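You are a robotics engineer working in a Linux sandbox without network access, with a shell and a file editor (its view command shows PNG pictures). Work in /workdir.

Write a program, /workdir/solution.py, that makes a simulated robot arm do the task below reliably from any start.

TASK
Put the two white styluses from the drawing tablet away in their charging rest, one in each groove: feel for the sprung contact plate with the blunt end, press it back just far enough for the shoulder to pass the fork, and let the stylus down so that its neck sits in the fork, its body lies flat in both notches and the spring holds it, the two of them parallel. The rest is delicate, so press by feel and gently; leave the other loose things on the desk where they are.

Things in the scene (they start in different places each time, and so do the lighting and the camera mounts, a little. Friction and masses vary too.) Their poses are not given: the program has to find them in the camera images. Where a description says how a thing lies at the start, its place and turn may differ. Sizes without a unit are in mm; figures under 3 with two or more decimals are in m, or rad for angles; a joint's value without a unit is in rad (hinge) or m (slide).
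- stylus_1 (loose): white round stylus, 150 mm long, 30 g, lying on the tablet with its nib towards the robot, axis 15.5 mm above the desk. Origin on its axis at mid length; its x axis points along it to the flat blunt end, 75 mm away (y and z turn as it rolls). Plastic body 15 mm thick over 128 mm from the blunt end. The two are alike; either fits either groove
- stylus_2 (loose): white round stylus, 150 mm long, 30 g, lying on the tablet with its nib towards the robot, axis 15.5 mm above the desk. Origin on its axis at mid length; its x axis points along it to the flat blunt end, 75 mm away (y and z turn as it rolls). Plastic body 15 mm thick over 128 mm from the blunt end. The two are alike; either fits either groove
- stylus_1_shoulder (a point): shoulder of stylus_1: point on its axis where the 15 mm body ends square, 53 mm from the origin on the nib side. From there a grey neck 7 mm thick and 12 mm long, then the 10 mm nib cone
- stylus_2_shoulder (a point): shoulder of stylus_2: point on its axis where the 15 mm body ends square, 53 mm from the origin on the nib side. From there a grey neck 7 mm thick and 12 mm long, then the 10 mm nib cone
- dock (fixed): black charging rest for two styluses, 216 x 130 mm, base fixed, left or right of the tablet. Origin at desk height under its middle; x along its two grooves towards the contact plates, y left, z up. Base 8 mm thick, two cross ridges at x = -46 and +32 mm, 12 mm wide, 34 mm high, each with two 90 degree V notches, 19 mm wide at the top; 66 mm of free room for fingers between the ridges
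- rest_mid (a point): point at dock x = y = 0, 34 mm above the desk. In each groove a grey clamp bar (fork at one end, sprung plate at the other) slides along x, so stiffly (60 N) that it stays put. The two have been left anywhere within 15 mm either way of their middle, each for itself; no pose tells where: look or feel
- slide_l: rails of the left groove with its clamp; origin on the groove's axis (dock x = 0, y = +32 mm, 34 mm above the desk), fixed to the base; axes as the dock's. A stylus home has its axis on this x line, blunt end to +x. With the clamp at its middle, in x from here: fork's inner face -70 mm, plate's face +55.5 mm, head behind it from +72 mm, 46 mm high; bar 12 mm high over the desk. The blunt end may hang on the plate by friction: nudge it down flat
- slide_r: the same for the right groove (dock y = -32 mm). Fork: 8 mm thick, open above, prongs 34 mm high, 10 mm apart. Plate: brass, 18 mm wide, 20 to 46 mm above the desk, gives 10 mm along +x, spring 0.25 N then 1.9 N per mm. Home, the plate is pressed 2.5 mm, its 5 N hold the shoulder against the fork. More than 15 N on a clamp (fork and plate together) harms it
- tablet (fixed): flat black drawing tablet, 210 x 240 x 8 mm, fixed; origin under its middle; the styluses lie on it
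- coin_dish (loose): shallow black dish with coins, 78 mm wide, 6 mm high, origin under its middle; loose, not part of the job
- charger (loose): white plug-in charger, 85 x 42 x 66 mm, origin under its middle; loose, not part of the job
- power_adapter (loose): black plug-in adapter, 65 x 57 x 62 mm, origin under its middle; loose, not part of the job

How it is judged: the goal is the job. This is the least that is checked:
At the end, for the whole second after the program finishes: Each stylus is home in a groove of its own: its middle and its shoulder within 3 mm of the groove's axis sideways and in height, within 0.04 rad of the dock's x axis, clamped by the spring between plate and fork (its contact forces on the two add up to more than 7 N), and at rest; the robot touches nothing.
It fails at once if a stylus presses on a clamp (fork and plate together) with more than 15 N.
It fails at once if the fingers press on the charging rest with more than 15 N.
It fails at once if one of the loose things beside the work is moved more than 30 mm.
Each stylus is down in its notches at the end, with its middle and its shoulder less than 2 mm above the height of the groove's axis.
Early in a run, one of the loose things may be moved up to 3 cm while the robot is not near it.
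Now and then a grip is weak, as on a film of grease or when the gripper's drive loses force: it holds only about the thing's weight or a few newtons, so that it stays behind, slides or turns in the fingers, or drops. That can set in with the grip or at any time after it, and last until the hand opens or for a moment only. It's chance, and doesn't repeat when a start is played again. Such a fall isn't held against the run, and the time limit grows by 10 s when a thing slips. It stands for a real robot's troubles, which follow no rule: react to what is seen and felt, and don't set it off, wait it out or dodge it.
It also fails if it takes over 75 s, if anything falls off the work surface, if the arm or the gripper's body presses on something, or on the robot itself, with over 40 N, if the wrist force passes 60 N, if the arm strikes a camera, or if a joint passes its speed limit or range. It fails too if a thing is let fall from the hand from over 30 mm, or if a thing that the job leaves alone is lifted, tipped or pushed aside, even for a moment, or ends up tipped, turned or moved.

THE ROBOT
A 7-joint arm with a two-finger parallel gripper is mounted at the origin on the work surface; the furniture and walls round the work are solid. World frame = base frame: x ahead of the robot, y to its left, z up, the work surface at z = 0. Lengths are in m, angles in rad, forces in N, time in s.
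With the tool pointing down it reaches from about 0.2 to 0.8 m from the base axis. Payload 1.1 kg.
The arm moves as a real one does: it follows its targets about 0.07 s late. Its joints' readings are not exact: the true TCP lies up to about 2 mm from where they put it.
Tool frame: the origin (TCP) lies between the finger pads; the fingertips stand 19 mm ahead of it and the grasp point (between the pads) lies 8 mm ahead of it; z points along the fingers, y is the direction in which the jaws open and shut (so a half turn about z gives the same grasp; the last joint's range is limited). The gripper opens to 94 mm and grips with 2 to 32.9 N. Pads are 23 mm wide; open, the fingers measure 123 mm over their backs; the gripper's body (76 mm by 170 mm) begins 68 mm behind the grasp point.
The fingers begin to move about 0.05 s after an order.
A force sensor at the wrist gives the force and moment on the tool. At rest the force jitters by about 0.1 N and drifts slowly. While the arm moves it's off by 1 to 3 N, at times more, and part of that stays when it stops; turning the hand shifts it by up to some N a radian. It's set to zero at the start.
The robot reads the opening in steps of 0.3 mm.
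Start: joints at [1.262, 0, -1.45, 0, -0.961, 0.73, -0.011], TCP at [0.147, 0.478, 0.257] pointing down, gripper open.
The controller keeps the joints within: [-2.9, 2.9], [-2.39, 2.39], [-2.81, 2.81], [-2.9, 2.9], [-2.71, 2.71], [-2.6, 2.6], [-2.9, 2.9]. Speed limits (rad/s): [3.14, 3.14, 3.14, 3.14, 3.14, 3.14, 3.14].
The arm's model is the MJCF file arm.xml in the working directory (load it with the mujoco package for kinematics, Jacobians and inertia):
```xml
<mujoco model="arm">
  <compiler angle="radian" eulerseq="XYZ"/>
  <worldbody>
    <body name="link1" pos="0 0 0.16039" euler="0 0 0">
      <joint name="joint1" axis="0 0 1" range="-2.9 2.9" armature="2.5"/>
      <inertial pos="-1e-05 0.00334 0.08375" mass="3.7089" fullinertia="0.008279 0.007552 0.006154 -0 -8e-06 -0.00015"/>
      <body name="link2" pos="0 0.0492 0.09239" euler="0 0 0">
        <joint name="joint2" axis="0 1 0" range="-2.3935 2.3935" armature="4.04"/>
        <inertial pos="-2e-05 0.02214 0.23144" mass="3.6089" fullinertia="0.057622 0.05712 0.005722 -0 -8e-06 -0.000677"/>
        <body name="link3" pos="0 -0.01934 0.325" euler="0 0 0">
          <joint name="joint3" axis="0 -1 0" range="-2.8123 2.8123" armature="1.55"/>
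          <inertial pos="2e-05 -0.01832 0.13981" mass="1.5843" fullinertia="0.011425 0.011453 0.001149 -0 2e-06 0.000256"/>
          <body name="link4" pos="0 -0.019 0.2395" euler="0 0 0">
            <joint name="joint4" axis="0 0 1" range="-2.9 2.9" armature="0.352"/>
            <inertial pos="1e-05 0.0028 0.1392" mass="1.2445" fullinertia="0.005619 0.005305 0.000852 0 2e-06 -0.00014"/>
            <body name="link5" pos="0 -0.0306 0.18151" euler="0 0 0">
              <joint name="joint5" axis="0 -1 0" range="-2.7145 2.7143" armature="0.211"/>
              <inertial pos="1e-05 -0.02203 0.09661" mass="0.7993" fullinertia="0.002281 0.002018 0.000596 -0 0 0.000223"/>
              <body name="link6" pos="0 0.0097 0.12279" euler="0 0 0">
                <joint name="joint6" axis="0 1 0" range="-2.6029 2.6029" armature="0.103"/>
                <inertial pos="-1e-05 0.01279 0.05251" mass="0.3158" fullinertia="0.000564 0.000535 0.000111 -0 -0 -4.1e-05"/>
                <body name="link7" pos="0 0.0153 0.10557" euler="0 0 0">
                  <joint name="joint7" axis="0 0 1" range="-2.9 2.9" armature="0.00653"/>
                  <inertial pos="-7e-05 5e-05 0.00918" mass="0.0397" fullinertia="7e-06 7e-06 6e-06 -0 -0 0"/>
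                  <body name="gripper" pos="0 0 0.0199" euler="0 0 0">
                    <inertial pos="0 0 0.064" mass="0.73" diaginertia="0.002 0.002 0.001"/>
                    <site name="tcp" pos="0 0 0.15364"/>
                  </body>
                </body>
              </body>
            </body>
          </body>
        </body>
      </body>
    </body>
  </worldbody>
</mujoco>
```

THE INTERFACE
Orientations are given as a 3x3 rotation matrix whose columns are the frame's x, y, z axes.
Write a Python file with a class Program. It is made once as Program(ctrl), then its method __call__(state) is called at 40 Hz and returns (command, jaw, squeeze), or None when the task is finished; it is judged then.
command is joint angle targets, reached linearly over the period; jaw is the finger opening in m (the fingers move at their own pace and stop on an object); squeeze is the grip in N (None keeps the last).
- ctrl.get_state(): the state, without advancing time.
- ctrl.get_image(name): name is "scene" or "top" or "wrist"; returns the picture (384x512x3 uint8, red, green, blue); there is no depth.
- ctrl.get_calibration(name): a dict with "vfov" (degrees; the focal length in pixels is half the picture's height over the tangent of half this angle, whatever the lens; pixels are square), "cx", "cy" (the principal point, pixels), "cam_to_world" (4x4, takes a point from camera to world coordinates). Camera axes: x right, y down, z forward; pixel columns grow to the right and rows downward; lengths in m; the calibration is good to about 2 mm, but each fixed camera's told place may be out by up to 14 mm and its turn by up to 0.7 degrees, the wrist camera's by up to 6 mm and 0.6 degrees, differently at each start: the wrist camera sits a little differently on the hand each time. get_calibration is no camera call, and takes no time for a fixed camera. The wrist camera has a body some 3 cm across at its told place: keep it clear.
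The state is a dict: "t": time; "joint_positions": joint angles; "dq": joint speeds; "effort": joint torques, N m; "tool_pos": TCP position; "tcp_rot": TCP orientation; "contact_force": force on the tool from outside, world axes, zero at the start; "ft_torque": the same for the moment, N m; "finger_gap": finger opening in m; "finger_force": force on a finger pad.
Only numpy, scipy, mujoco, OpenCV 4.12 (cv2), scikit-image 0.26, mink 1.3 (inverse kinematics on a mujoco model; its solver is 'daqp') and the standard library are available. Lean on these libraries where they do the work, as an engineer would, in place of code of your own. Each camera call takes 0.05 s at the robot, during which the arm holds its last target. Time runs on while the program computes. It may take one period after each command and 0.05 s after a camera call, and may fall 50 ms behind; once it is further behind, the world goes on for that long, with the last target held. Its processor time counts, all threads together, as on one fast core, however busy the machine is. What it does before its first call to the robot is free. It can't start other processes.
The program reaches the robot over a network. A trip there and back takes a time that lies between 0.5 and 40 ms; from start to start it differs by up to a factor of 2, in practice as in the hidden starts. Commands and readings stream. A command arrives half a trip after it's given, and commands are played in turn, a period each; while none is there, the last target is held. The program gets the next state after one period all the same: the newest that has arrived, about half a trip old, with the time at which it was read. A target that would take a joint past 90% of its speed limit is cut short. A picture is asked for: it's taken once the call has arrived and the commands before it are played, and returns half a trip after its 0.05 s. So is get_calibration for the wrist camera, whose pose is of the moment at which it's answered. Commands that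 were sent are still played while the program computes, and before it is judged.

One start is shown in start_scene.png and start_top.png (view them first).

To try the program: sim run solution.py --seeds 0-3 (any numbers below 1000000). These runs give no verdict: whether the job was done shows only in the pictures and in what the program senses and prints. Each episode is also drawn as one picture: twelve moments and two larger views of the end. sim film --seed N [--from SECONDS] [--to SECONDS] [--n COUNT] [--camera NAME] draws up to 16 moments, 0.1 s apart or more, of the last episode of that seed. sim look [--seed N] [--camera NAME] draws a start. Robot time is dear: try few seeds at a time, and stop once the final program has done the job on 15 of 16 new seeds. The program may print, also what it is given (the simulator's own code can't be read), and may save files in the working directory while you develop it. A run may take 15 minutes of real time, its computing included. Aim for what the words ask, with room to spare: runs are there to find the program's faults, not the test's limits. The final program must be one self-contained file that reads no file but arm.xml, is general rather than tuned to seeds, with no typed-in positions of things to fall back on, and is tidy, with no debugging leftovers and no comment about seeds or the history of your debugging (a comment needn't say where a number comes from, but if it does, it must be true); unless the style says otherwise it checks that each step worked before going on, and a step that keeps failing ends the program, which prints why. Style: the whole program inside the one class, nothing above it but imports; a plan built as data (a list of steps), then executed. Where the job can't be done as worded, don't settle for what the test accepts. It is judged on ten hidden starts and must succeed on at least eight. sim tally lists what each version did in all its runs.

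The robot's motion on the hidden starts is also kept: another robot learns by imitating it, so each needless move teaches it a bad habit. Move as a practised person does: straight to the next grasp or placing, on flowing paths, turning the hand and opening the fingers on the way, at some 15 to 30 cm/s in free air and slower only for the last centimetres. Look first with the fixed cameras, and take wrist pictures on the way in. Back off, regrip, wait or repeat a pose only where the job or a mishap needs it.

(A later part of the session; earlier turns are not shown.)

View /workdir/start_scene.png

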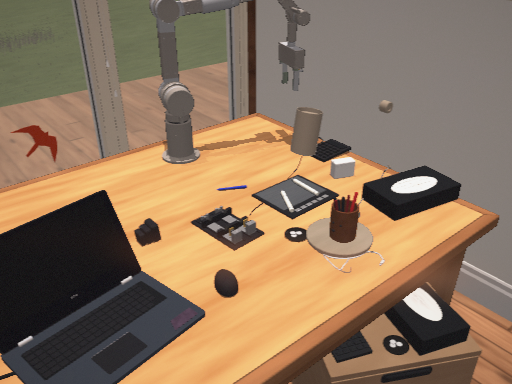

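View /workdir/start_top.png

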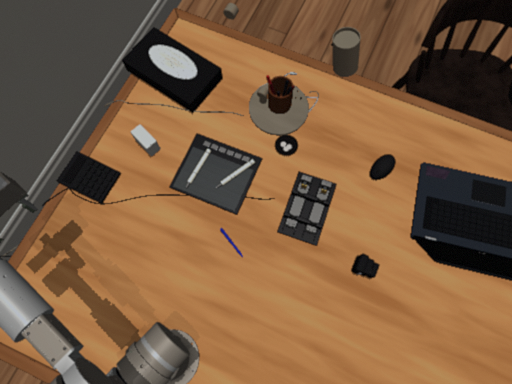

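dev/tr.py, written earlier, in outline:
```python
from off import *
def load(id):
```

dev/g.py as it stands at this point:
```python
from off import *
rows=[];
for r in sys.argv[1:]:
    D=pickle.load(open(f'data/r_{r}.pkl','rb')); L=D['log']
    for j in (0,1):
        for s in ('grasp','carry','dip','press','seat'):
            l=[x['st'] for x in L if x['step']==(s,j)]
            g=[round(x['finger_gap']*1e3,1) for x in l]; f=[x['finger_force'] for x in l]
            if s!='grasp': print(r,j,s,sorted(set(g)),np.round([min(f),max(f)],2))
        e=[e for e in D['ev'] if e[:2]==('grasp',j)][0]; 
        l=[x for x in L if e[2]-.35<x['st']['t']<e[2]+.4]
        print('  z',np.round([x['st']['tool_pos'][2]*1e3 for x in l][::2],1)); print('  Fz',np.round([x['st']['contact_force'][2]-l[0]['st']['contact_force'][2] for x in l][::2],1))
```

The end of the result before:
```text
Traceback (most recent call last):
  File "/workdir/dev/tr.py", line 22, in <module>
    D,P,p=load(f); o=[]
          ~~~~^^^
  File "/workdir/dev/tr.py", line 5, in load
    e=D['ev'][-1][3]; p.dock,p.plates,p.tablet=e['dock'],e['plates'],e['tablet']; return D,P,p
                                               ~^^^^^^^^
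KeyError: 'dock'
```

```bash
cd /workdir/dev; mv ../data/r_32e6.pkl ../data/x_32e6.pkl; python tr.py 19
```

```text
60bf  | g0 x 0.0 y -1.1 -0.1 z end/mid/sh 1.0 0.2 -0.3 | g1 x 0.0 y -0.6 -0.6 z end/mid/sh 1.0 1.2 1.4
be59  | g0 x 0.0 y -0.9 -0.8 z end/mid/sh 2.2 2.9 3.5 | g1 x 0.0 y 0.2 0.3 z end/mid/sh 0.5 1.9 2.9
844e  | g0 x 0.0 y -1.0 -0.7 z end/mid/sh 1.7 1.8 1.9 | g1 x 0.0 y -0.0 0.5 z end/mid/sh 1.2 1.2 1.1
14a9  | g0 x 0.0 y -0.9 -0.7 z end/mid/sh 2.8 2.6 2.6 | g1 x 0.0 y 0.5 0.6 z end/mid/sh 0.4 0.5 0.6
d21c  | g0 x 0.0 y 0.2 0.8 z end/mid/sh -0.9 -0.9 -1.0 | g1 x 0.0 y 0.3 1.2 z end/mid/sh -0.2 0.6 1.2
789b  | g0 x -0.0 y -0.7 0.2 z end/mid/sh 0.9 0.1 -0.4 | g1 x 0.0 y 0.0 0.1 z end/mid/sh -0.1 0.6 1.0
f0ce  | g0 x 0.0 y -0.4 -0.4 z end/mid/sh 0.6 0.9 1.1 | g1 x 0.0 y 0.1 0.5 z end/mid/sh -0.5 0.5 1.1 nudge0 y32 -2.6 dockz 0.1 gap 0.3
1696  | g0 x 0.0 y -0.0 -1.4 z end/mid/sh -0.7 1.2 2.5 | g1 x 0.0 y -0.3 0.9 z end/mid/sh -0.8 -0.6 -0.5 nudge0 y-32 -2.8 dockz 0.5 gap 0.3
9486  | g0 x -0.0 y -1.1 -1.1 z end/mid/sh 1.0 0.4 -0.0 | g1 x 0.0 y -0.1 0.6 z end/mid/sh 0.7 1.0 1.2
6828  | g0 x 0.0 y -0.8 -0.9 z end/mid/sh 1.4 0.8 0.4 | g1 x 0.0 y 0.5 0.8 z end/mid/sh 0.5 0.5 0.6 nudge1 y-32 -2.2 dockz -0.2 gap 0.3
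d470  | g0 x -0.0 y 0.2 0.4 z end/mid/sh -1.2 -1.0 -0.9 | g1 x 0.0 y 0.1 0.4 z end/mid/sh 0.9 0.8 0.8 nudge0 y32 -2.6 dockz 0.1 gap 0.3
c2a6  | g0 x 0.0 y -1.0 -0.7 z end/mid/sh 1.4 1.2 1.2 | g1 x 0.0 y 0.5 0.2 z end/mid/sh -0.3 -0.6 -0.8 nudge0 y-31 -2.0 dockz -0.5 gap 0.3
81fb  | g0 x -0.0 y 0.8 1.1 z end/mid/sh 0.4 0.9 1.2 | g1 x -0.0 y 0.9 1.5 z end/mid/sh 1.0 1.0 1.0
41c5  | g0 x 0.0 y -0.3 -0.3 z end/mid/sh 3.2 3.4 3.6 | g1 x -0.0 y 0.7 0.9 z end/mid/sh 1.7 1.6 1.6
278e  | g0 x 0.0 y -0.4 0.5 z end/mid/sh 1.2 0.4 -0.2 | g1 x 0.0 y 0.5 0.8 z end/mid/sh 0.9 0.2 -0.3
ce48  | g0 x 0.0 y -0.9 -0.6 z end/mid/sh 0.9 1.0 1.0 | g1 x 0.0 y 0.2 0.3 z end/mid/sh -0.6 -0.4 -0.3
7866  | g0 x 0.0 y -1.2 -0.5 z end/mid/sh 2.4 3.8 4.8 | g1 x -0.0 y 0.2 1.3 z end/mid/sh 0.7 2.2 3.2 nudge0 y31 -0.8 dockz -0.8 gap 0.3
eaf6  | g0 x 0.0 y -0.1 -0.1 z end/mid/sh 0.5 0.7 0.8 | g1 x 0.0 y 0.1 0.2 z end/mid/sh -0.1 0.2 0.5 nudge1 y-32 -2.2 dockz -0.3 gap 0.3
d2cb  | g0 x 0.0 y -1.5 -1.4 z end/mid/sh 1.9 2.1 2.3 | g1 x 0.0 y -0.4 0.2 z end/mid/sh 0.8 1.0 1.1 nudge1 y32 -0.6 dockz -0.3 gap 0.3
```

```bash
cd /workdir/dev; cat > fk.py <<'E'
from tr import *
rows=[]
for r in sys.argv[1:]:
    D,P,p=load(f'data/r_{r}.pkl'); row=[]
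    for g,q in ((1,P[-2]),(0,P[-1]),(0,P[-2])):
        v=view(p,'wrist',q['im'],p.lens,q['st']); p.fit_dock(v)
        H=p.frame(p.dock)@p.frame([p.plates[g]-.1255,p.GROOVE_Y[g],.034,0,0])
        xs=np.arange(.022,-.022,-.0001); ys=np.arange(.022,-.022,-.0001)
        im=np.dstack([np.nan_to_num(p.rectify(v,q['im'][...,c].astype('f4'),H,xs,ys)) for c in (2,1,0)]); im=(255*(im/255)**.7).astype('u1')
        for y in(-.013,-.0075,0,.0075,.013): cv2.line(im,(int(220+y*1e4),0),(int(220+y*1e4),440),(0,0,255),1)
        cv2.putText(im,f'{r} g{g}',(5,20),0,.7,(0,255,0),2); row.append(im)
    rows.append(np.hstack(row))
cv2.imwrite('m.png',np.vstack(rows))
E
python fk.py d2cb 7866 eaf6 41c5
```

View /workdir/m.png

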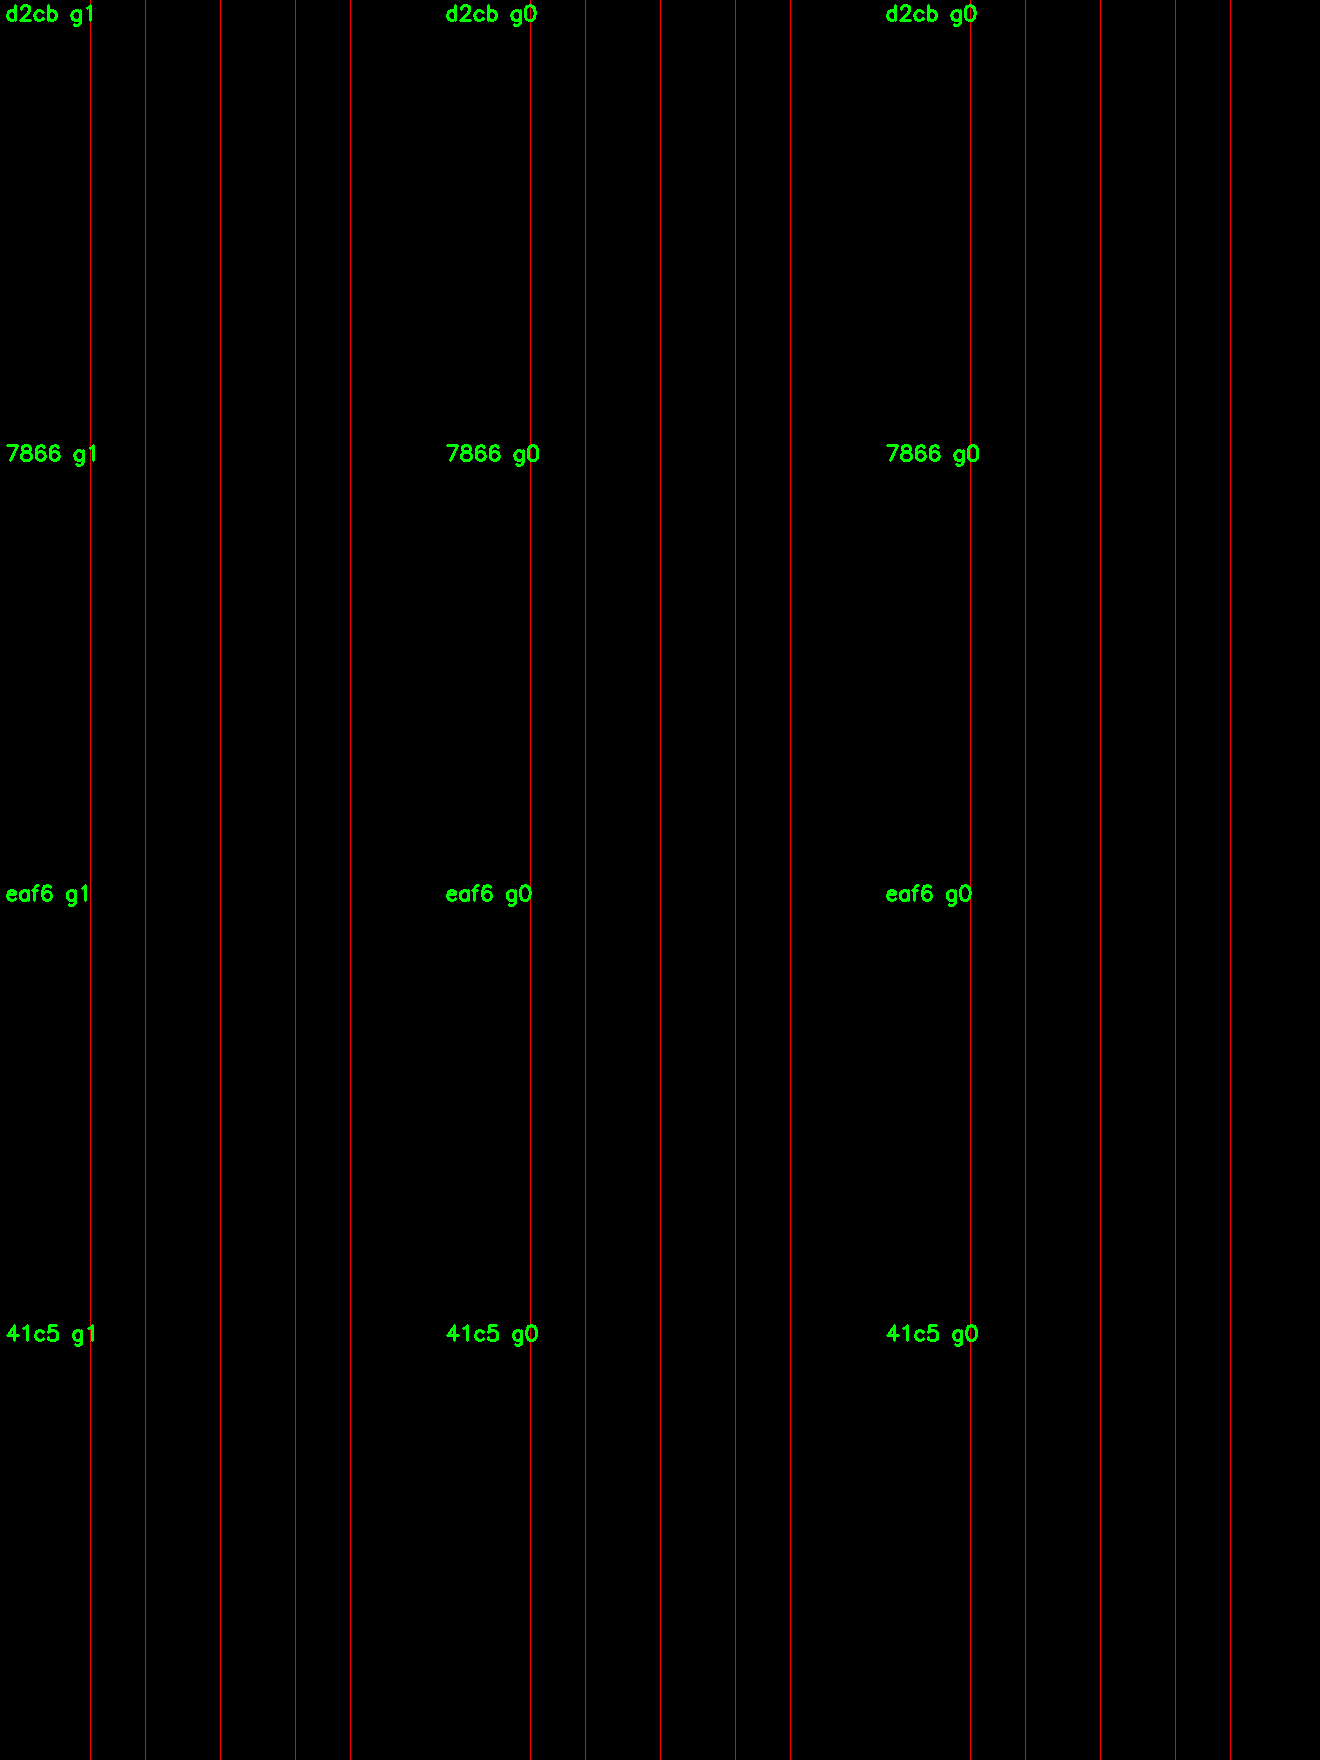

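```bash
cd /workdir/dev; sed -i 's/p.fit_dock(v)$/p.fit_dock(v); v.rows=None/; s/for y in(-.013,-.0075,0,.0075,.013)/for y in(0,)/' fk.py; python fk.py d2cb 7866 eaf6 41c5
```

View /workdir/m.png

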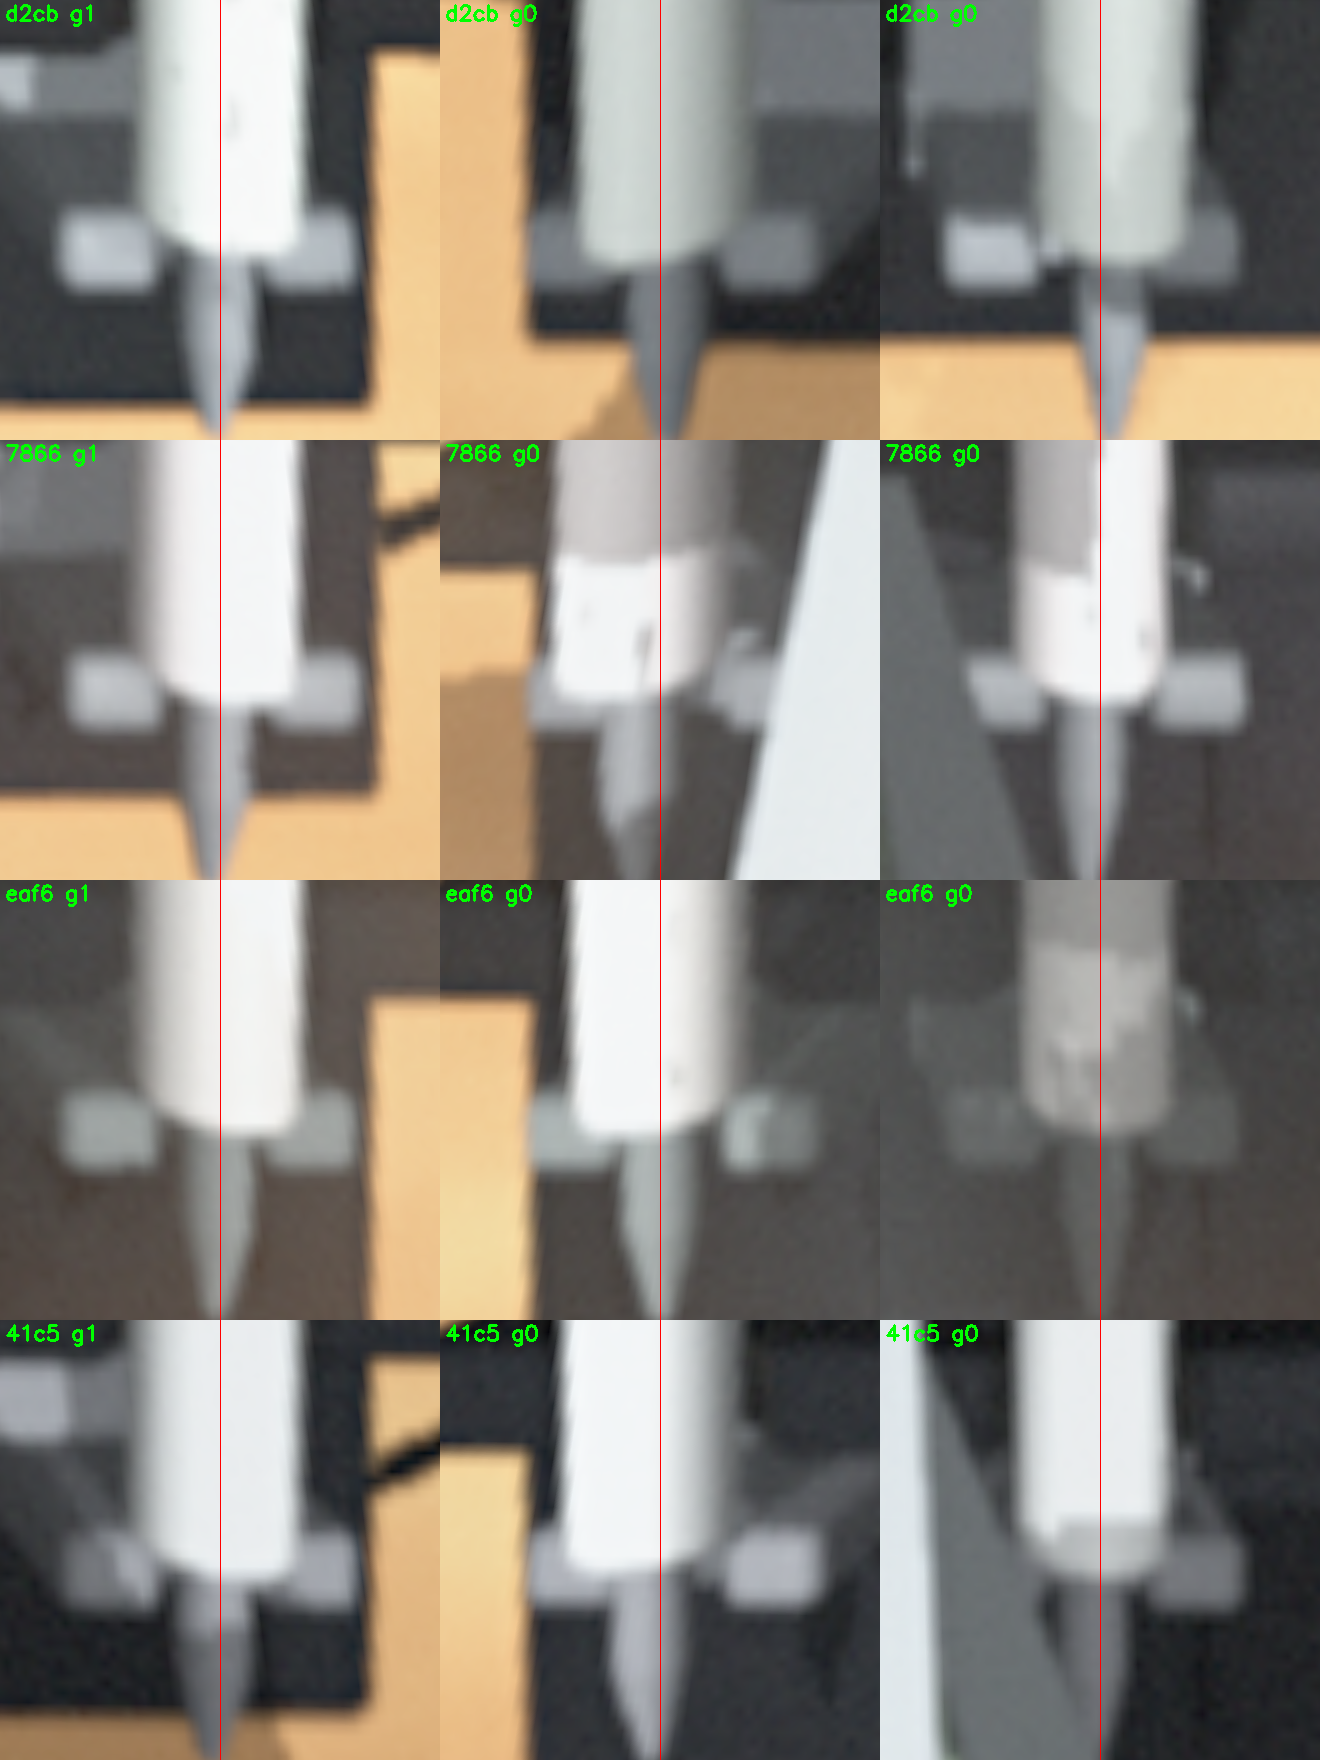

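```bash
cd /workdir; cat > dev/sweep.py <<'E'
def inspect(s,_):
    for g in (0,1):
        y=s.GROOVE_Y[g]-s.mount[1,3]
        yield from s.move(s.pose_of(s.frame(s.dock)@s.frame([s.plates[g]-.1255-.075,y,.075,0,0]))); yield from s.wait(.1); s.wrist_view()
Program.inspect=inspect
def seat(s,job):
    try: yield from Base.seat(s,job)
    except s.Mishap as m: print(m)
    y0=s.aim[1]; R=[]
    for y in np.r_[np.linspace(0,1.8,50),np.linspace(1.8,-1.8,100),np.linspace(-1.8,0,50)]:
        s.aim[1]=y0+y*1e-3
        F=yield from s.feel(job,5.6,6.0)
        R.append(np.r_[y,(s.held_end()-[0,s.GROOVE_Y[s.grooves[job]],.034,0,0])[1:]*1e3,F,s.load()[5]*1e3])
    print(np.array(R).reshape(-1,8,9).mean(1))
Program.seat=seat
E
python dev/mk.py dev/sweep.py; sim run dev/run.py --seeds 107 | grep -vE ' (sight|dip|withdraw|inspect) [01N][a-z]* *(\[.*)?$'
```

```text
seed 107: ran (33.68 s, 0.4 s of it while the program computed)
  peaks (forces smoothed over 0.04 s; joint_speed as a share of its limit): {'wrist_N': 17.67, 'joint_speed': 0.27}
  printed:
    3.47 survey None mount [ 71.91  -6.18 135.35] tab [ 548.94 -130.61   -0.67  -89.46    0.  ] dock [565.26 178.52  -0.67  14.25   0.  ] pl [66.74 57.44]
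    5.03 grasp 0 held [ 67.88   0.   -13.77   0.     0.  ] gap 14.5 end [ 4.38 -0.62]
    6.74 carry 0 dock [564.57 180.9   -0.42  22.58   0.  ] pl [66.38 57.44] held [ 67.88   0.   -13.77   0.     0.  ] end [ 4.18 -0.17]
    8.54 press 0 end [69.98 31.65 35.46 -0.36 70.2 ] felt-seen 0.00 F [-7.08  0.53  0.64] cop 94
         bear 0.39 cop -2
    [[  0.13   0.19   0.35   0.35  -0.54   5.64  -1.4    6.6   64.46]
     [  0.42   0.13   0.32  -0.27  -0.54   5.24  -1.49   7.14  69.34]
     [  0.72   0.16   0.33  -0.62  -0.58   4.62  -3.07   7.29  67.99]
     [  1.01   0.19   0.33  -0.71  -0.58   3.94  -4.95   7.26  70.53]
     [  1.3    0.23   0.33  -0.78  -0.52   2.69  -5.92   6.84  66.27]
     [  1.6    0.29   0.25  -0.56   0.86   0.94  -6.67   6.96  60.75]
     [  1.73   0.38  -0.07  -0.31   5.25   1.85  -8.87   7.97  65.85]
     [  1.45   0.4   -0.32  -0.31   8.37   4.33  -9.58   9.68  75.68]
     [  1.16   0.41  -0.35  -0.32   9.06   5.49  -9.99   9.3   73.27]
     [  0.87   0.47  -0.34   0.6    9.09   5.72 -10.04   8.52  52.18]
     [  0.58   0.55  -0.33   1.71   9.11   5.83 -10.16   8.02  31.59]
     [  0.29   0.61  -0.33   2.42   8.92   6.5  -10.4    8.47  14.98]
     [  0.     0.64  -0.35   2.88   8.66   7.06 -10.57  10.     9.95]
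     [ -0.29   0.79  -0.01   2.94   7.92   6.81  -9.55   5.51 -30.93]
     [ -0.58   1.77   1.99   0.43   5.72   7.23  -4.08   0.57 -47.18]
     [ -0.87   1.15   3.55  -2.05   3.08   7.37   0.75  -0.18  72.11]
     [ -1.16   0.79   2.49  -1.98   0.76   6.27   0.63   1.01  63.92]
     [ -1.45  -0.56   0.87  -0.66   0.01   5.36   0.82   0.89  59.5 ]
     [ -1.73  -1.38   0.1    0.04   0.07   6.76   3.12   4.16  54.03]
     [ -1.6   -1.43   0.04  -0.05   0.25   7.3    4.58   5.81  51.23]
     [ -1.3   -1.44  -0.04  -0.12   0.2    7.12   4.76   9.4   46.93]
     [ -1.01  -1.53  -0.07  -1.45   0.17   6.5    5.11  10.77  77.19]
     [ -0.72  -1.62  -0.08  -2.8    0.16   6.29   5.42  11.24 102.86]
     [ -0.42  -1.68  -0.1   -3.66   0.24   4.41   6.36  10.28 115.42]
     [ -0.13  -1.69  -0.11  -3.43   0.27  -0.18   7.71   9.41 100.12]]
    15.44 seat 0 end [69.03 30.42 33.88 -2.44  0.03] felt-seen 4.18 F [2.66 7.32 9.05] cop -0
    15.64 release 0 pressed 2.6426573266599416 end [3.58 2.55]
    18.86 grasp 1 held [ 64.48   0.   -13.4    0.     0.  ] gap 14.5 end [ 4.28 -0.29]
    20.73 carry 1 dock [564.3  180.93  -0.12  22.28   0.  ] pl [66.38 56.85] held [ 64.48   0.   -13.4    0.     0.  ] end [ 4.69 -0.2 ]
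    22.53 press 1 end [ 60.49 -32.36  35.44  -0.17  70.33] felt-seen 0.08 F [-7.02  0.26  0.27] cop 77
         bear 0.14 cop -17
    [[  0.13   0.17   0.08   0.53  -0.19   6.09  -1.71   7.09  19.56]
     [  0.42   0.11   0.03  -0.03  -0.21   5.4   -1.93   8.22  35.95]
     [  0.72   0.07   0.02  -0.66  -0.22   5.26  -1.98   8.31  47.11]
     [  1.01   0.15   0.03  -0.85  -0.26   4.62  -5.15   8.4   41.78]
     [  1.3    0.15   0.02  -0.94  -0.17   2.8   -5.62   8.08  42.72]
     [  1.6    0.23  -0.05  -0.21   0.94  -0.29  -7.17   7.74  21.83]
     [  1.73   0.42  -0.17   0.16   6.37   1.91  -7.58   2.95  17.47]
     [  1.45   0.46  -0.75   0.16  13.86   9.15  -8.82   8.39  25.81]
     [  1.16   0.5   -0.78   0.65  14.06   9.59  -8.87   8.89  14.36]
     [  0.87   0.54  -0.7    1.33  12.51  10.31  -9.19   9.89   3.96]
     [  0.58   0.56  -0.19   1.62   5.74   8.74  -9.14   6.54  -7.43]
     [  0.29   0.63   0.2    1.65   1.5    5.96  -9.68   2.79 -25.84]
     [  0.     0.45   0.24  -0.3    0.62   4.53  -7.53   4.51  19.38]
     [ -0.29   0.35   0.23  -1.19   0.79   4.63  -5.87   4.23  34.  ]
     [ -0.58   0.34   0.23  -1.2    0.96   3.11  -5.5    3.22  26.24]
     [ -0.87   0.52   0.53  -1.16   2.55   3.7   -3.45   0.32 -24.83]
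     [ -1.16   0.51   0.19   0.65   4.47   6.86  -1.32   3.81   4.99]
     [ -1.45  -0.28  -0.71   1.34   5.22   6.32  -0.47   5.74  36.2 ]
     [ -1.73  -0.8   -1.19   0.59   5.66   8.17   2.51   8.57  33.74]
     [ -1.6   -0.82  -1.2    0.51   5.54   9.57   3.04   9.34  24.81]
     [ -1.3   -0.82  -1.21   0.51   5.39  10.24   2.8   10.08  26.81]
     [ -1.01  -0.84  -1.05   0.49   3.01   8.46   3.15  10.15  29.28]
     [ -0.72  -0.94  -0.75  -0.65   0.03   3.75   4.06   3.74  57.64]
     [ -0.42  -1.35  -0.41  -1.39   1.51   3.62   4.38   1.29  87.15]
     [ -0.13  -1.71   0.42  -1.03   3.67   4.8    1.31  -0.81  32.48]]
    29.38 seat 1 end [ 59.71 -33.05  34.75  -0.22   3.26] felt-seen 0.30 F [-5.12 -1.04 -0.97] cop -70
    29.58 release 1 pressed 2.729377278615691 end [4.14 2.5 ]
    id 2443
seed 107 drawn, picture: /workdir/pics/film_43_107.png
1 run
```

```bash
cd /workdir/dev; cat > lat.py <<'E'
from tr import *
def plate_y(p,v,g,x):
    fr=p.frame(p.dock)@p.frame([x+.0015,p.GROOVE_Y[g],.046,0,0]); ys=np.arange(-.016,.016,.0001)
    w=p.rectify(v,v.warm,fr,np.arange(-.001,.0011,.00025),ys).mean(0); w=w-np.percentile(w,15); on=np.clip((w/np.percentile(w,75)-.3)/.4,0,1)
    return on@ys/on.sum()*1e3, on.sum()*.1
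for f in sorted(glob.glob('data/r_*.pkl'),key=os.path.getmtime)[-int(sys.argv[1]):]:
    D,P,p=load(f); tab=p.tablet; G=(1,0) if p.local(p.dock,tab[:3])[1]>0 else (0,1)
    for j in (0,1):
        ev=[e for e in D['ev'] if e[:2]==('carry',j)]
        if not ev: continue
        e=ev[-1]; q=min(P,key=lambda q:abs(q['st']['t']-e[2])); p.dock,p.plates=e[3]['dock'],e[3]['plates']
        v=view(p,'wrist',q['im'],p.lens,q['st']); t=p.trace_body(v,v.hand@e[3]['held'])
        if t is None: continue
        a=p.pose_of(np.linalg.inv(v.hand)@t)*1e3; py=plate_y(p,v,G[j],p.plates[G[j]])
        s=[e for e in D['ev'] if e[:2]==('seat',j)]
        if not s: continue
        l=[x for x in D['log'] if s[-1][2]-.12<x['st']['t']<=s[-1][2]]; x=l[-1]; p.state=x['st']; Di=np.linalg.inv(p.frame(x['dock']))
        F=Di[:3,:3]@(np.mean([k['st']['contact_force'] for k in l],0)-x['tare'][:3]); E=p.pose_of(Di@p.hand()@x['held'])*1e3
        rq=[q for q in P if q['step']==('release',j)][-1]; rv=view(p,'wrist',rq['im'],p.lens,rq['st']); ry=plate_y(p,rv,G[j],p.plates[G[j]]+.0025)
        print(f[7:11],j,'g',G[j],'mounty %5.1f'%(p.mount[1,3]*1e3),'held y %5.2f yaw %3.0f'%(a[1],a[3]),'plate y %5.2f w %.1f rel %5.2f'%(*py,ry[0]),'| seat y %5.2f z %5.2f Fy %5.1f Fz %4.1f'%(E[1]-p.GROOVE_Y[G[j]]*1e3,E[2]-34,F[1],F[2]),'docky %4.0f'%(p.dock[1]*1e3))
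E
python lat.py 26
```

```text
d1d1 0 g 0 mounty  -7.6 held y -0.94 yaw  -4 plate y -0.15 w 17.9 rel -0.16 | seat y  0.35 z -0.89 Fy  -1.5 Fz  7.0 docky  207
d1d1 1 g 1 mounty  -7.6 held y -1.05 yaw  -6 plate y -0.13 w 17.8 rel -0.15 | seat y  0.43 z -0.11 Fy  -2.0 Fz 10.9 docky  207
5203 0 g 0 mounty  -8.9 held y -0.63 yaw -11 plate y  0.16 w 18.2 rel  0.14 | seat y  0.27 z -0.21 Fy   0.4 Fz  7.0 docky  213
5203 1 g 1 mounty  -8.9 held y -0.69 yaw   0 plate y  0.01 w 17.8 rel -0.14 | seat y  0.08 z -0.54 Fy   1.0 Fz  8.8 docky  213
eb86 0 g 1 mounty  -6.0 held y -0.08 yaw -25 plate y  0.03 w 17.4 rel -0.09 | seat y  0.03 z -0.16 Fy   1.0 Fz  5.6 docky -196
eb86 1 g 0 mounty  -6.0 held y  1.22 yaw   1 plate y  0.04 w 17.3 rel  0.02 | seat y -0.26 z  0.20 Fy   0.7 Fz  5.4 docky -196
1865 0 g 0 mounty  -5.9 held y  0.00 yaw  27 plate y  0.06 w 17.3 rel  0.15 | seat y -0.32 z  0.01 Fy   0.4 Fz  5.4 docky  172
660d 0 g 0 mounty -10.4 held y -0.85 yaw -23 plate y -0.12 w 17.2 rel -0.19 | seat y -0.02 z  2.65 Fy  -0.5 Fz -0.0 docky  178
60bf 0 g 1 mounty -10.0 held y  0.07 yaw   9 plate y  0.12 w 17.7 rel  0.21 | seat y -0.34 z  0.50 Fy   1.9 Fz  6.2 docky -208
60bf 1 g 0 mounty -10.0 held y -0.12 yaw   8 plate y  0.17 w 17.7 rel  0.27 | seat y -0.28 z  0.12 Fy   1.0 Fz  5.4 docky -208
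be59 0 g 0 mounty -10.1 held y -0.54 yaw -23 plate y  0.02 w 17.7 rel  0.12 | seat y  0.44 z -0.30 Fy  -1.1 Fz  8.5 docky  178
be59 1 g 1 mounty -10.1 held y  0.65 yaw -17 plate y -0.10 w 17.7 rel  0.10 | seat y  0.25 z  0.25 Fy  -0.7 Fz  5.4 docky  178
844e 0 g 0 mounty  -5.6 held y -0.08 yaw  14 plate y  0.15 w 17.2 rel  0.24 | seat y -0.07 z  0.11 Fy   0.5 Fz  5.4 docky  172
844e 1 g 1 mounty  -5.6 held y  0.88 yaw -42 plate y  0.09 w 17.3 rel  0.13 | seat y  0.06 z  0.19 Fy   1.0 Fz  7.6 docky  172
14a9 0 g 0 mounty -11.3 held y  0.18 yaw  -6 plate y -0.34 w 17.8 rel -0.34 | seat y  0.02 z  0.56 Fy  -1.1 Fz  5.5 docky  158
14a9 1 g 1 mounty -11.3 held y  0.14 yaw -20 plate y -0.52 w 17.9 rel -0.46 | seat y  0.12 z  0.27 Fy  -1.1 Fz  5.5 docky  158
d21c 0 g 0 mounty  -6.9 held y -0.67 yaw -18 plate y  0.30 w 17.6 rel  0.29 | seat y  0.58 z  0.54 Fy   0.9 Fz  5.5 docky  138
d21c 1 g 1 mounty  -6.9 held y -0.68 yaw -12 plate y  0.23 w 17.6 rel  0.25 | seat y  0.49 z  0.72 Fy   0.6 Fz  5.6 docky  138
789b 0 g 1 mounty  -7.6 held y  1.18 yaw  12 plate y -0.28 w 17.6 rel -0.25 | seat y -0.42 z -0.18 Fy  -0.6 Fz  5.8 docky -223
789b 1 g 0 mounty  -7.6 held y  0.21 yaw -12 plate y -0.13 w 17.7 rel -0.14 | seat y -0.57 z  0.02 Fy  -0.4 Fz  5.7 docky -223
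f0ce 0 g 0 mounty  -5.2 held y -0.45 yaw  -2 plate y  0.33 w 17.5 rel  0.29 | seat y  0.07 z -3.03 Fy   2.5 Fz  2.1 docky  192
f0ce 1 g 1 mounty  -5.2 held y -0.52 yaw  -6 plate y  0.18 w 17.4 rel  0.18 | seat y  0.41 z -1.75 Fy   0.5 Fz  5.3 docky  192
1696 0 g 1 mounty  -6.0 held y  0.20 yaw  -5 plate y -0.05 w 17.5 rel -0.15 | seat y -0.00 z  3.71 Fy  -0.6 Fz  0.4 docky -142
1696 1 g 0 mounty  -6.0 held y -0.02 yaw  -9 plate y -0.15 w 17.4 rel -0.19 | seat y -0.18 z -0.34 Fy  -0.8 Fz  5.5 docky -142
9486 0 g 1 mounty  -8.5 held y  0.18 yaw  -2 plate y  0.06 w 17.6 rel  0.25 | seat y -0.20 z  0.06 Fy   0.9 Fz  5.4 docky -197
9486 1 g 0 mounty  -8.5 held y  0.03 yaw   1 plate y -0.00 w 17.8 rel  0.28 | seat y  0.05 z -0.23 Fy  -0.5 Fz  5.6 docky -197
6828 0 g 0 mounty  -5.3 held y -0.15 yaw  -8 plate y -0.06 w 17.6 rel -0.00 | seat y  0.09 z -0.04 Fy  -0.9 Fz  7.0 docky  216
6828 1 g 1 mounty  -5.3 held y -0.28 yaw  -3 plate y -0.06 w 17.6 rel -0.02 | seat y  0.10 z  3.20 Fy  -1.3 Fz  5.4 docky  216
d470 0 g 0 mounty  -9.3 held y -0.60 yaw   1 plate y  0.16 w 17.6 rel  0.26 | seat y  0.27 z  2.20 Fy   1.1 Fz  5.4 docky  146
d470 1 g 1 mounty  -9.3 held y -0.28 yaw   6 plate y  0.19 w 17.7 rel  0.27 | seat y  0.24 z  0.86 Fy   0.8 Fz  5.5 docky  146
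c2a6 0 g 1 mounty  -7.9 held y  0.06 yaw   6 plate y  0.03 w 17.5 rel  0.02 | seat y  0.07 z  2.52 Fy   1.6 Fz  5.4 docky -190
c2a6 1 g 0 mounty  -7.9 held y -0.13 yaw  -1 plate y  0.09 w 17.5 rel -0.00 | seat y -0.09 z -0.55 Fy   1.2 Fz  7.5 docky -190
81fb 0 g 0 mounty  -6.5 held y  1.92 yaw  -1 plate y -0.03 w 17.6 rel -0.18 | seat y  0.09 z  1.20 Fy  -1.8 Fz  5.6 docky   76
81fb 1 g 1 mounty  -6.5 held y  0.46 yaw   2 plate y -0.43 w 17.4 rel -0.50 | seat y  0.15 z  0.55 Fy  -1.2 Fz  5.5 docky   77
41c5 0 g 0 mounty  -6.2 held y  0.92 yaw  25 plate y -0.21 w 17.3 rel -0.31 | seat y  0.17 z  0.35 Fy  -1.0 Fz  5.8 docky  181
41c5 1 g 1 mounty  -6.2 held y  0.57 yaw  14 plate y -0.24 w 17.3 rel -0.37 | seat y  0.22 z  0.15 Fy  -1.4 Fz  5.6 docky  181
278e 0 g 0 mounty  -3.0 held y -0.31 yaw   0 plate y  0.05 w 17.5 rel  0.03 | seat y  0.39 z -0.02 Fy  -1.2 Fz  5.6 docky  178
278e 1 g 1 mounty  -3.0 held y -0.52 yaw  -4 plate y -0.00 w 17.5 rel -0.11 | seat y  0.21 z  0.00 Fy  -1.3 Fz  5.8 docky  178
ce48 0 g 0 mounty -10.2 held y -0.31 yaw  -8 plate y -0.15 w 17.9 rel  0.05 | seat y  0.26 z -0.24 Fy  -0.6 Fz  8.3 docky  158
ce48 1 g 1 mounty -10.2 held y -0.45 yaw -14 plate y -0.05 w 17.7 rel -0.04 | seat y  0.18 z  0.70 Fy  -1.1 Fz  5.7 docky  158
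7866 0 g 0 mounty -12.7 held y -0.07 yaw -18 plate y -0.18 w 17.9 rel -0.53 | seat y  0.22 z -1.52 Fy  -0.8 Fz  5.5 docky  216
7866 1 g 1 mounty -12.7 held y  0.28 yaw -17 plate y -0.38 w 17.7 rel -0.64 | seat y  0.15 z  0.63 Fy  -1.2 Fz  5.5 docky  216
eaf6 0 g 0 mounty  -9.1 held y  0.31 yaw  -1 plate y  0.00 w 17.6 rel  0.01 | seat y  0.16 z -0.12 Fy  -1.1 Fz  5.7 docky  119
eaf6 1 g 1 mounty  -9.1 held y -0.80 yaw -14 plate y -0.12 w 17.6 rel -0.07 | seat y  0.06 z  4.30 Fy  -0.3 Fz  5.2 docky  119
d2cb 0 g 1 mounty  -9.2 held y  0.10 yaw  -4 plate y  0.15 w 17.7 rel  0.22 | seat y -0.07 z -0.02 Fy   1.3 Fz  5.6 docky -227
d2cb 1 g 0 mounty  -9.2 held y -0.37 yaw  -5 plate y  0.27 w 17.6 rel  0.35 | seat y  0.06 z  3.55 Fy  -0.2 Fz -0.9 docky -227
2443 0 g 0 mounty  -6.2 held y  0.96 yaw  27 plate y -0.23 w 17.3 rel -0.26 | seat y -1.58 z -0.12 Fy   7.7 Fz  9.0 docky  181
2443 1 g 1 mounty  -6.2 held y  0.59 yaw  12 plate y -0.23 w 17.3 rel -0.36 | seat y -1.05 z  0.75 Fy  -0.5 Fz -1.1 docky  181
```

```bash
cd /workdir/dev; cat > lat2.py <<'E'
from tr import *
from scipy.ndimage import gaussian_filter1d
exec(open('lat.py').read().split('for f in')[0])
def held_y(p,v,H):
    eye=p.place(np.linalg.inv(H),v.camera[:3,3]); ys=np.arange(-130,131)*1e-4
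    g=p.rectify(v,v.green,H,np.arange(-.04,-.001,.001),ys); g=g[np.isfinite(g).all(1)]
    r=np.median(gaussian_filter1d(g,2,axis=1,order=1),0); half=.0075*np.hypot(1,eye[1]/eye[2]); o=[]
    for s in (1,-1):
        w=np.maximum(-s*r,0)*(abs(ys-s*half)<.003); k=w.argmax(); w=np.maximum(w-.6*w[k],0)*(abs(ys-ys[k])<.0008); o+=[(w@ys/(w.sum()+1e-9)-s*half)*1e3,abs(r[k])]
    return o
for f in sorted(glob.glob('data/r_*.pkl'),key=os.path.getmtime)[-int(sys.argv[1]):]:
    D,P,p=load(f); tab=p.tablet; G=(1,0) if p.local(p.dock,tab[:3])[1]>0 else (0,1)
    for j in (0,1):
        ev=[e for e in D['ev'] if e[:2]==('carry',j)]
        if not ev: continue
        e=ev[-1]; q=min(P,key=lambda q:abs(q['st']['t']-e[2])); p.dock,p.plates=e[3]['dock'],e[3]['plates']
        v=view(p,'wrist',q['im'],p.lens,q['st']); py=plate_y(p,v,G[j],p.plates[G[j]])[0]; h=held_y(p,v,v.hand@e[3]['held'])
        gq=[k for k in P if k['step']==('grasp',j) and k['st']['t']<e[2]][-1]; gv=view(p,'wrist',gq['im'],p.lens,gq['st']); g=held_y(p,gv,gv.hand@e[3]['held'])
        rq=[q for q in P if q['step']==('release',j)]
        if not rq: continue
        rq=rq[-1]; rv=view(p,'wrist',rq['im'],p.lens,rq['st']); ry=plate_y(p,rv,G[j],p.plates[G[j]]+.0025)[0]
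        print(f[7:11],j,'e %5.2f rel %5.2f 99a %5.2f'%(py,ry,(py-ry)/28*99),'| grasp L %5.2f (%4.1f) R %5.2f (%4.1f)'%tuple(g),'| hover L %5.2f (%4.1f) R %5.2f (%4.1f)'%tuple(h),' mean %5.2f %5.2f'%((g[0]+g[2])/2,(h[0]+h[2])/2))
E
python lat2.py 26
```

```text
Traceback (most recent call last):
  File "/workdir/dev/lat2.py", line 3, in <module>
    exec(open('lat.py').read().split('for f in')[0])
         ~~~~^^^^^^^^^^
FileNotFoundError: [Errno 2] No such file or directory: 'lat.py'
```

```bash
cd /workdir/dev; sed -i "s#open('lat.py')#open('dev/lat.py')#" lat2.py; python lat2.py 26
```

```text
d1d1 0 e -0.15 rel -0.16 99a  0.03 | grasp L -0.03 ( 7.8) R  0.01 ( 7.3) | hover L -0.35 ( 4.6) R  0.53 ( 4.0)  mean -0.01  0.09
d1d1 1 e -0.13 rel -0.15 99a  0.07 | grasp L  0.01 ( 9.4) R  0.01 ( 7.5) | hover L -0.13 ( 6.0) R  0.21 ( 4.4)  mean  0.01  0.04
5203 0 e  0.16 rel  0.14 99a  0.09 | grasp L -0.54 ( 4.9) R  0.05 ( 6.2) | hover L -2.11 ( 2.2) R -2.81 ( 3.8)  mean -0.24 -2.46
5203 1 e  0.01 rel -0.14 99a  0.54 | grasp L  0.10 ( 6.6) R -0.02 ( 6.9) | hover L  2.93 ( 6.6) R  0.14 ( 6.4)  mean  0.04  1.54
eb86 0 e  0.03 rel -0.09 99a  0.40 | grasp L -0.57 (10.1) R  0.16 ( 8.0) | hover L  0.85 ( 9.2) R  0.36 ( 7.0)  mean -0.20  0.61
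eb86 1 e  0.04 rel  0.02 99a  0.08 | grasp L -0.97 (12.0) R -0.34 ( 8.3) | hover L  1.63 (11.1) R -0.12 ( 7.3)  mean -0.65  0.76
1865 0 e  0.06 rel  0.15 99a -0.32 | grasp L -0.41 ( 5.6) R  0.63 ( 7.1) | hover L -1.07 ( 3.7) R  0.92 ( 4.9)  mean  0.11 -0.08
660d 0 e -0.12 rel -0.19 99a  0.26 | grasp L -0.18 ( 9.7) R  0.21 ( 6.3) | hover L -0.46 (11.4) R  0.49 ( 3.2)  mean  0.02  0.01
60bf 0 e  0.12 rel  0.21 99a -0.31 | grasp L -0.38 ( 9.4) R -0.14 ( 7.2) | hover L -0.10 ( 7.5) R  0.02 ( 4.0)  mean -0.26 -0.04
60bf 1 e  0.17 rel  0.27 99a -0.35 | grasp L -0.41 ( 9.6) R -0.24 ( 7.4) | hover L  1.22 ( 5.0) R -0.24 ( 4.1)  mean -0.32  0.49
be59 0 e  0.02 rel  0.12 99a -0.35 | grasp L -0.24 ( 9.2) R  0.15 ( 5.9) | hover L -0.57 (11.5) R  0.39 ( 3.1)  mean -0.05 -0.09
be59 1 e -0.10 rel  0.10 99a -0.72 | grasp L -0.60 ( 9.5) R  0.01 ( 6.2) | hover L -0.56 ( 9.6) R  0.48 ( 3.0)  mean -0.29 -0.04
844e 0 e  0.15 rel  0.24 99a -0.35 | grasp L -0.52 ( 5.7) R  0.52 ( 6.9) | hover L -1.24 ( 3.7) R  0.76 ( 5.1)  mean -0.00 -0.24
844e 1 e  0.09 rel  0.13 99a -0.15 | grasp L -0.64 ( 6.4) R  0.42 ( 7.1) | hover L  2.97 ( 4.9) R  0.79 ( 5.1)  mean -0.11  1.88
14a9 0 e -0.34 rel -0.34 99a  0.03 | grasp L  0.25 ( 9.3) R  0.40 ( 9.1) | hover L  2.43 ( 6.4) R  0.45 ( 4.9)  mean  0.33  1.44
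14a9 1 e -0.52 rel -0.46 99a -0.19 | grasp L  0.25 ( 8.7) R  0.49 ( 9.4) | hover L  1.55 ( 5.9) R  0.54 ( 4.7)  mean  0.37  1.05
d21c 0 e  0.30 rel  0.29 99a  0.05 | grasp L -0.15 (12.1) R -0.10 ( 7.6) | hover L -0.68 (10.7) R  0.79 ( 3.4)  mean -0.12  0.06
d21c 1 e  0.23 rel  0.25 99a -0.09 | grasp L  0.06 (11.3) R  0.37 ( 5.7) | hover L -1.02 (10.0) R  0.80 ( 3.5)  mean  0.22 -0.11
789b 0 e -0.28 rel -0.25 99a -0.12 | grasp L  0.28 ( 7.0) R  0.92 ( 8.0) | hover L  0.97 ( 5.7) R  1.47 ( 6.1)  mean  0.60  1.22
789b 1 e -0.13 rel -0.14 99a  0.04 | grasp L -0.67 ( 2.6) R  1.50 ( 4.3) | hover L  1.81 ( 5.3) R  0.88 ( 7.1)  mean  0.41  1.35
f0ce 0 e  0.33 rel  0.29 99a  0.13 | grasp L -0.42 ( 9.8) R -0.32 ( 9.1) | hover L  1.22 ( 6.1) R -0.32 ( 7.4)  mean -0.37  0.45
f0ce 1 e  0.18 rel  0.18 99a -0.02 | grasp L -0.70 ( 3.9) R -0.13 ( 4.9) | hover L -0.58 ( 5.6) R -0.15 ( 6.5)  mean -0.41 -0.37
1696 0 e -0.05 rel -0.15 99a  0.35 | grasp L  0.11 ( 9.1) R  0.35 ( 7.6) | hover L  0.26 ( 9.4) R  0.47 ( 4.4)  mean  0.23  0.36
1696 1 e -0.15 rel -0.19 99a  0.13 | grasp L -0.14 ( 3.6) R  0.49 ( 3.4) | hover L  1.68 ( 5.2) R  0.36 ( 4.4)  mean  0.18  1.02
9486 0 e  0.06 rel  0.25 99a -0.67 | grasp L -0.41 ( 7.5) R  0.33 ( 6.7) | hover L -0.08 (10.2) R  0.63 ( 5.9)  mean -0.04  0.27
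9486 1 e -0.00 rel  0.28 99a -1.00 | grasp L -0.06 ( 7.1) R  0.72 ( 7.1) | hover L  1.66 ( 7.1) R  0.60 ( 6.0)  mean  0.33  1.13
6828 0 e -0.06 rel -0.00 99a -0.19 | grasp L -0.30 ( 8.2) R  0.25 ( 4.4) | hover L -0.17 ( 8.5) R  0.24 ( 3.2)  mean -0.02  0.03
6828 1 e -0.06 rel -0.02 99a -0.14 | grasp L -0.14 ( 8.1) R  0.33 ( 5.0) | hover L -0.51 ( 9.2) R  0.45 ( 2.6)  mean  0.09 -0.03
d470 0 e  0.16 rel  0.26 99a -0.36 | grasp L -0.69 (10.6) R -0.12 (10.2) | hover L  2.47 (11.2) R -0.22 ( 8.0)  mean -0.41  1.13
d470 1 e  0.19 rel  0.27 99a -0.31 | grasp L -0.54 (15.6) R -0.28 (10.4) | hover L -0.47 (11.2) R -0.12 ( 8.4)  mean -0.41 -0.29
c2a6 0 e  0.03 rel  0.02 99a  0.04 | grasp L -0.31 ( 9.8) R  0.21 (10.7) | hover L -0.56 ( 8.7) R  0.44 ( 6.8)  mean -0.05 -0.06
c2a6 1 e  0.09 rel -0.00 99a  0.32 | grasp L -0.25 ( 8.2) R  0.17 ( 7.0) | hover L -0.54 ( 7.9) R  0.38 ( 6.8)  mean -0.04 -0.08
81fb 0 e -0.03 rel -0.18 99a  0.51 | grasp L  0.54 ( 8.1) R  0.72 ( 9.5) | hover L  2.88 ( 8.5) R  0.92 ( 8.0)  mean  0.63  1.90
81fb 1 e -0.43 rel -0.50 99a  0.25 | grasp L  0.36 ( 8.2) R  0.65 ( 9.4) | hover L  2.57 ( 6.5) R  0.80 ( 7.6)  mean  0.50  1.69
41c5 0 e -0.21 rel -0.31 99a  0.33 | grasp L  0.05 (10.6) R  0.63 (10.1) | hover L -0.42 ( 5.2) R  0.92 ( 7.4)  mean  0.34  0.25
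41c5 1 e -0.24 rel -0.37 99a  0.46 | grasp L  0.08 (11.1) R  0.65 (10.6) | hover L  2.77 ( 9.0) R  0.95 ( 7.4)  mean  0.36  1.86
278e 0 e  0.05 rel  0.03 99a  0.08 | grasp L -0.40 ( 8.9) R -0.18 ( 6.5) | hover L -0.87 ( 4.9) R  0.08 ( 6.0)  mean -0.29 -0.40
278e 1 e -0.00 rel -0.11 99a  0.37 | grasp L -0.31 ( 8.6) R  0.04 ( 5.9) | hover L -0.98 ( 5.3) R -0.14 ( 6.8)  mean -0.14 -0.56
ce48 0 e -0.15 rel  0.05 99a -0.70 | grasp L -0.34 ( 6.5) R  0.06 ( 8.6) | hover L -0.39 ( 4.5) R -0.09 ( 7.5)  mean -0.14 -0.24
ce48 1 e -0.05 rel -0.04 99a -0.05 | grasp L -0.20 ( 6.6) R  0.15 ( 8.5) | hover L -0.43 ( 4.4) R  0.39 ( 4.9)  mean -0.02 -0.02
7866 0 e -0.18 rel -0.53 99a  1.26 | grasp L -1.37 ( 4.3) R  1.26 ( 4.7) | hover L  1.56 ( 4.7) R  1.21 ( 3.0)  mean -0.06  1.38
7866 1 e -0.38 rel -0.64 99a  0.91 | grasp L -0.22 ( 6.1) R  0.75 ( 7.9) | hover L  0.43 ( 4.5) R  1.26 ( 2.9)  mean  0.26  0.85
eaf6 0 e  0.00 rel  0.01 99a -0.03 | grasp L -0.29 ( 5.0) R  0.97 ( 6.1) | hover L -0.24 ( 5.6) R  0.88 ( 5.7)  mean  0.34  0.32
eaf6 1 e -0.12 rel -0.07 99a -0.19 | grasp L -0.43 ( 7.9) R  0.32 ( 8.4) | hover L -1.22 ( 4.4) R  0.54 ( 5.1)  mean -0.06 -0.34
d2cb 0 e  0.15 rel  0.22 99a -0.27 | grasp L -0.30 ( 8.9) R  0.13 ( 7.0) | hover L -0.15 (10.1) R  0.55 ( 4.2)  mean -0.08  0.20
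d2cb 1 e  0.27 rel  0.35 99a -0.29 | grasp L -0.29 ( 8.7) R -0.11 ( 6.8) | hover L  1.51 ( 7.3) R  0.51 ( 4.2)  mean -0.20  1.01
2443 0 e -0.23 rel -0.26 99a  0.12 | grasp L  0.06 (10.7) R  0.65 (10.3) | hover L -0.41 ( 5.2) R  0.92 ( 7.4)  mean  0.35  0.26
2443 1 e -0.23 rel -0.36 99a  0.46 | grasp L  0.13 (11.2) R  0.69 (10.6) | hover L  2.88 ( 9.6) R  0.97 ( 7.4)  mean  0.41  1.93
```

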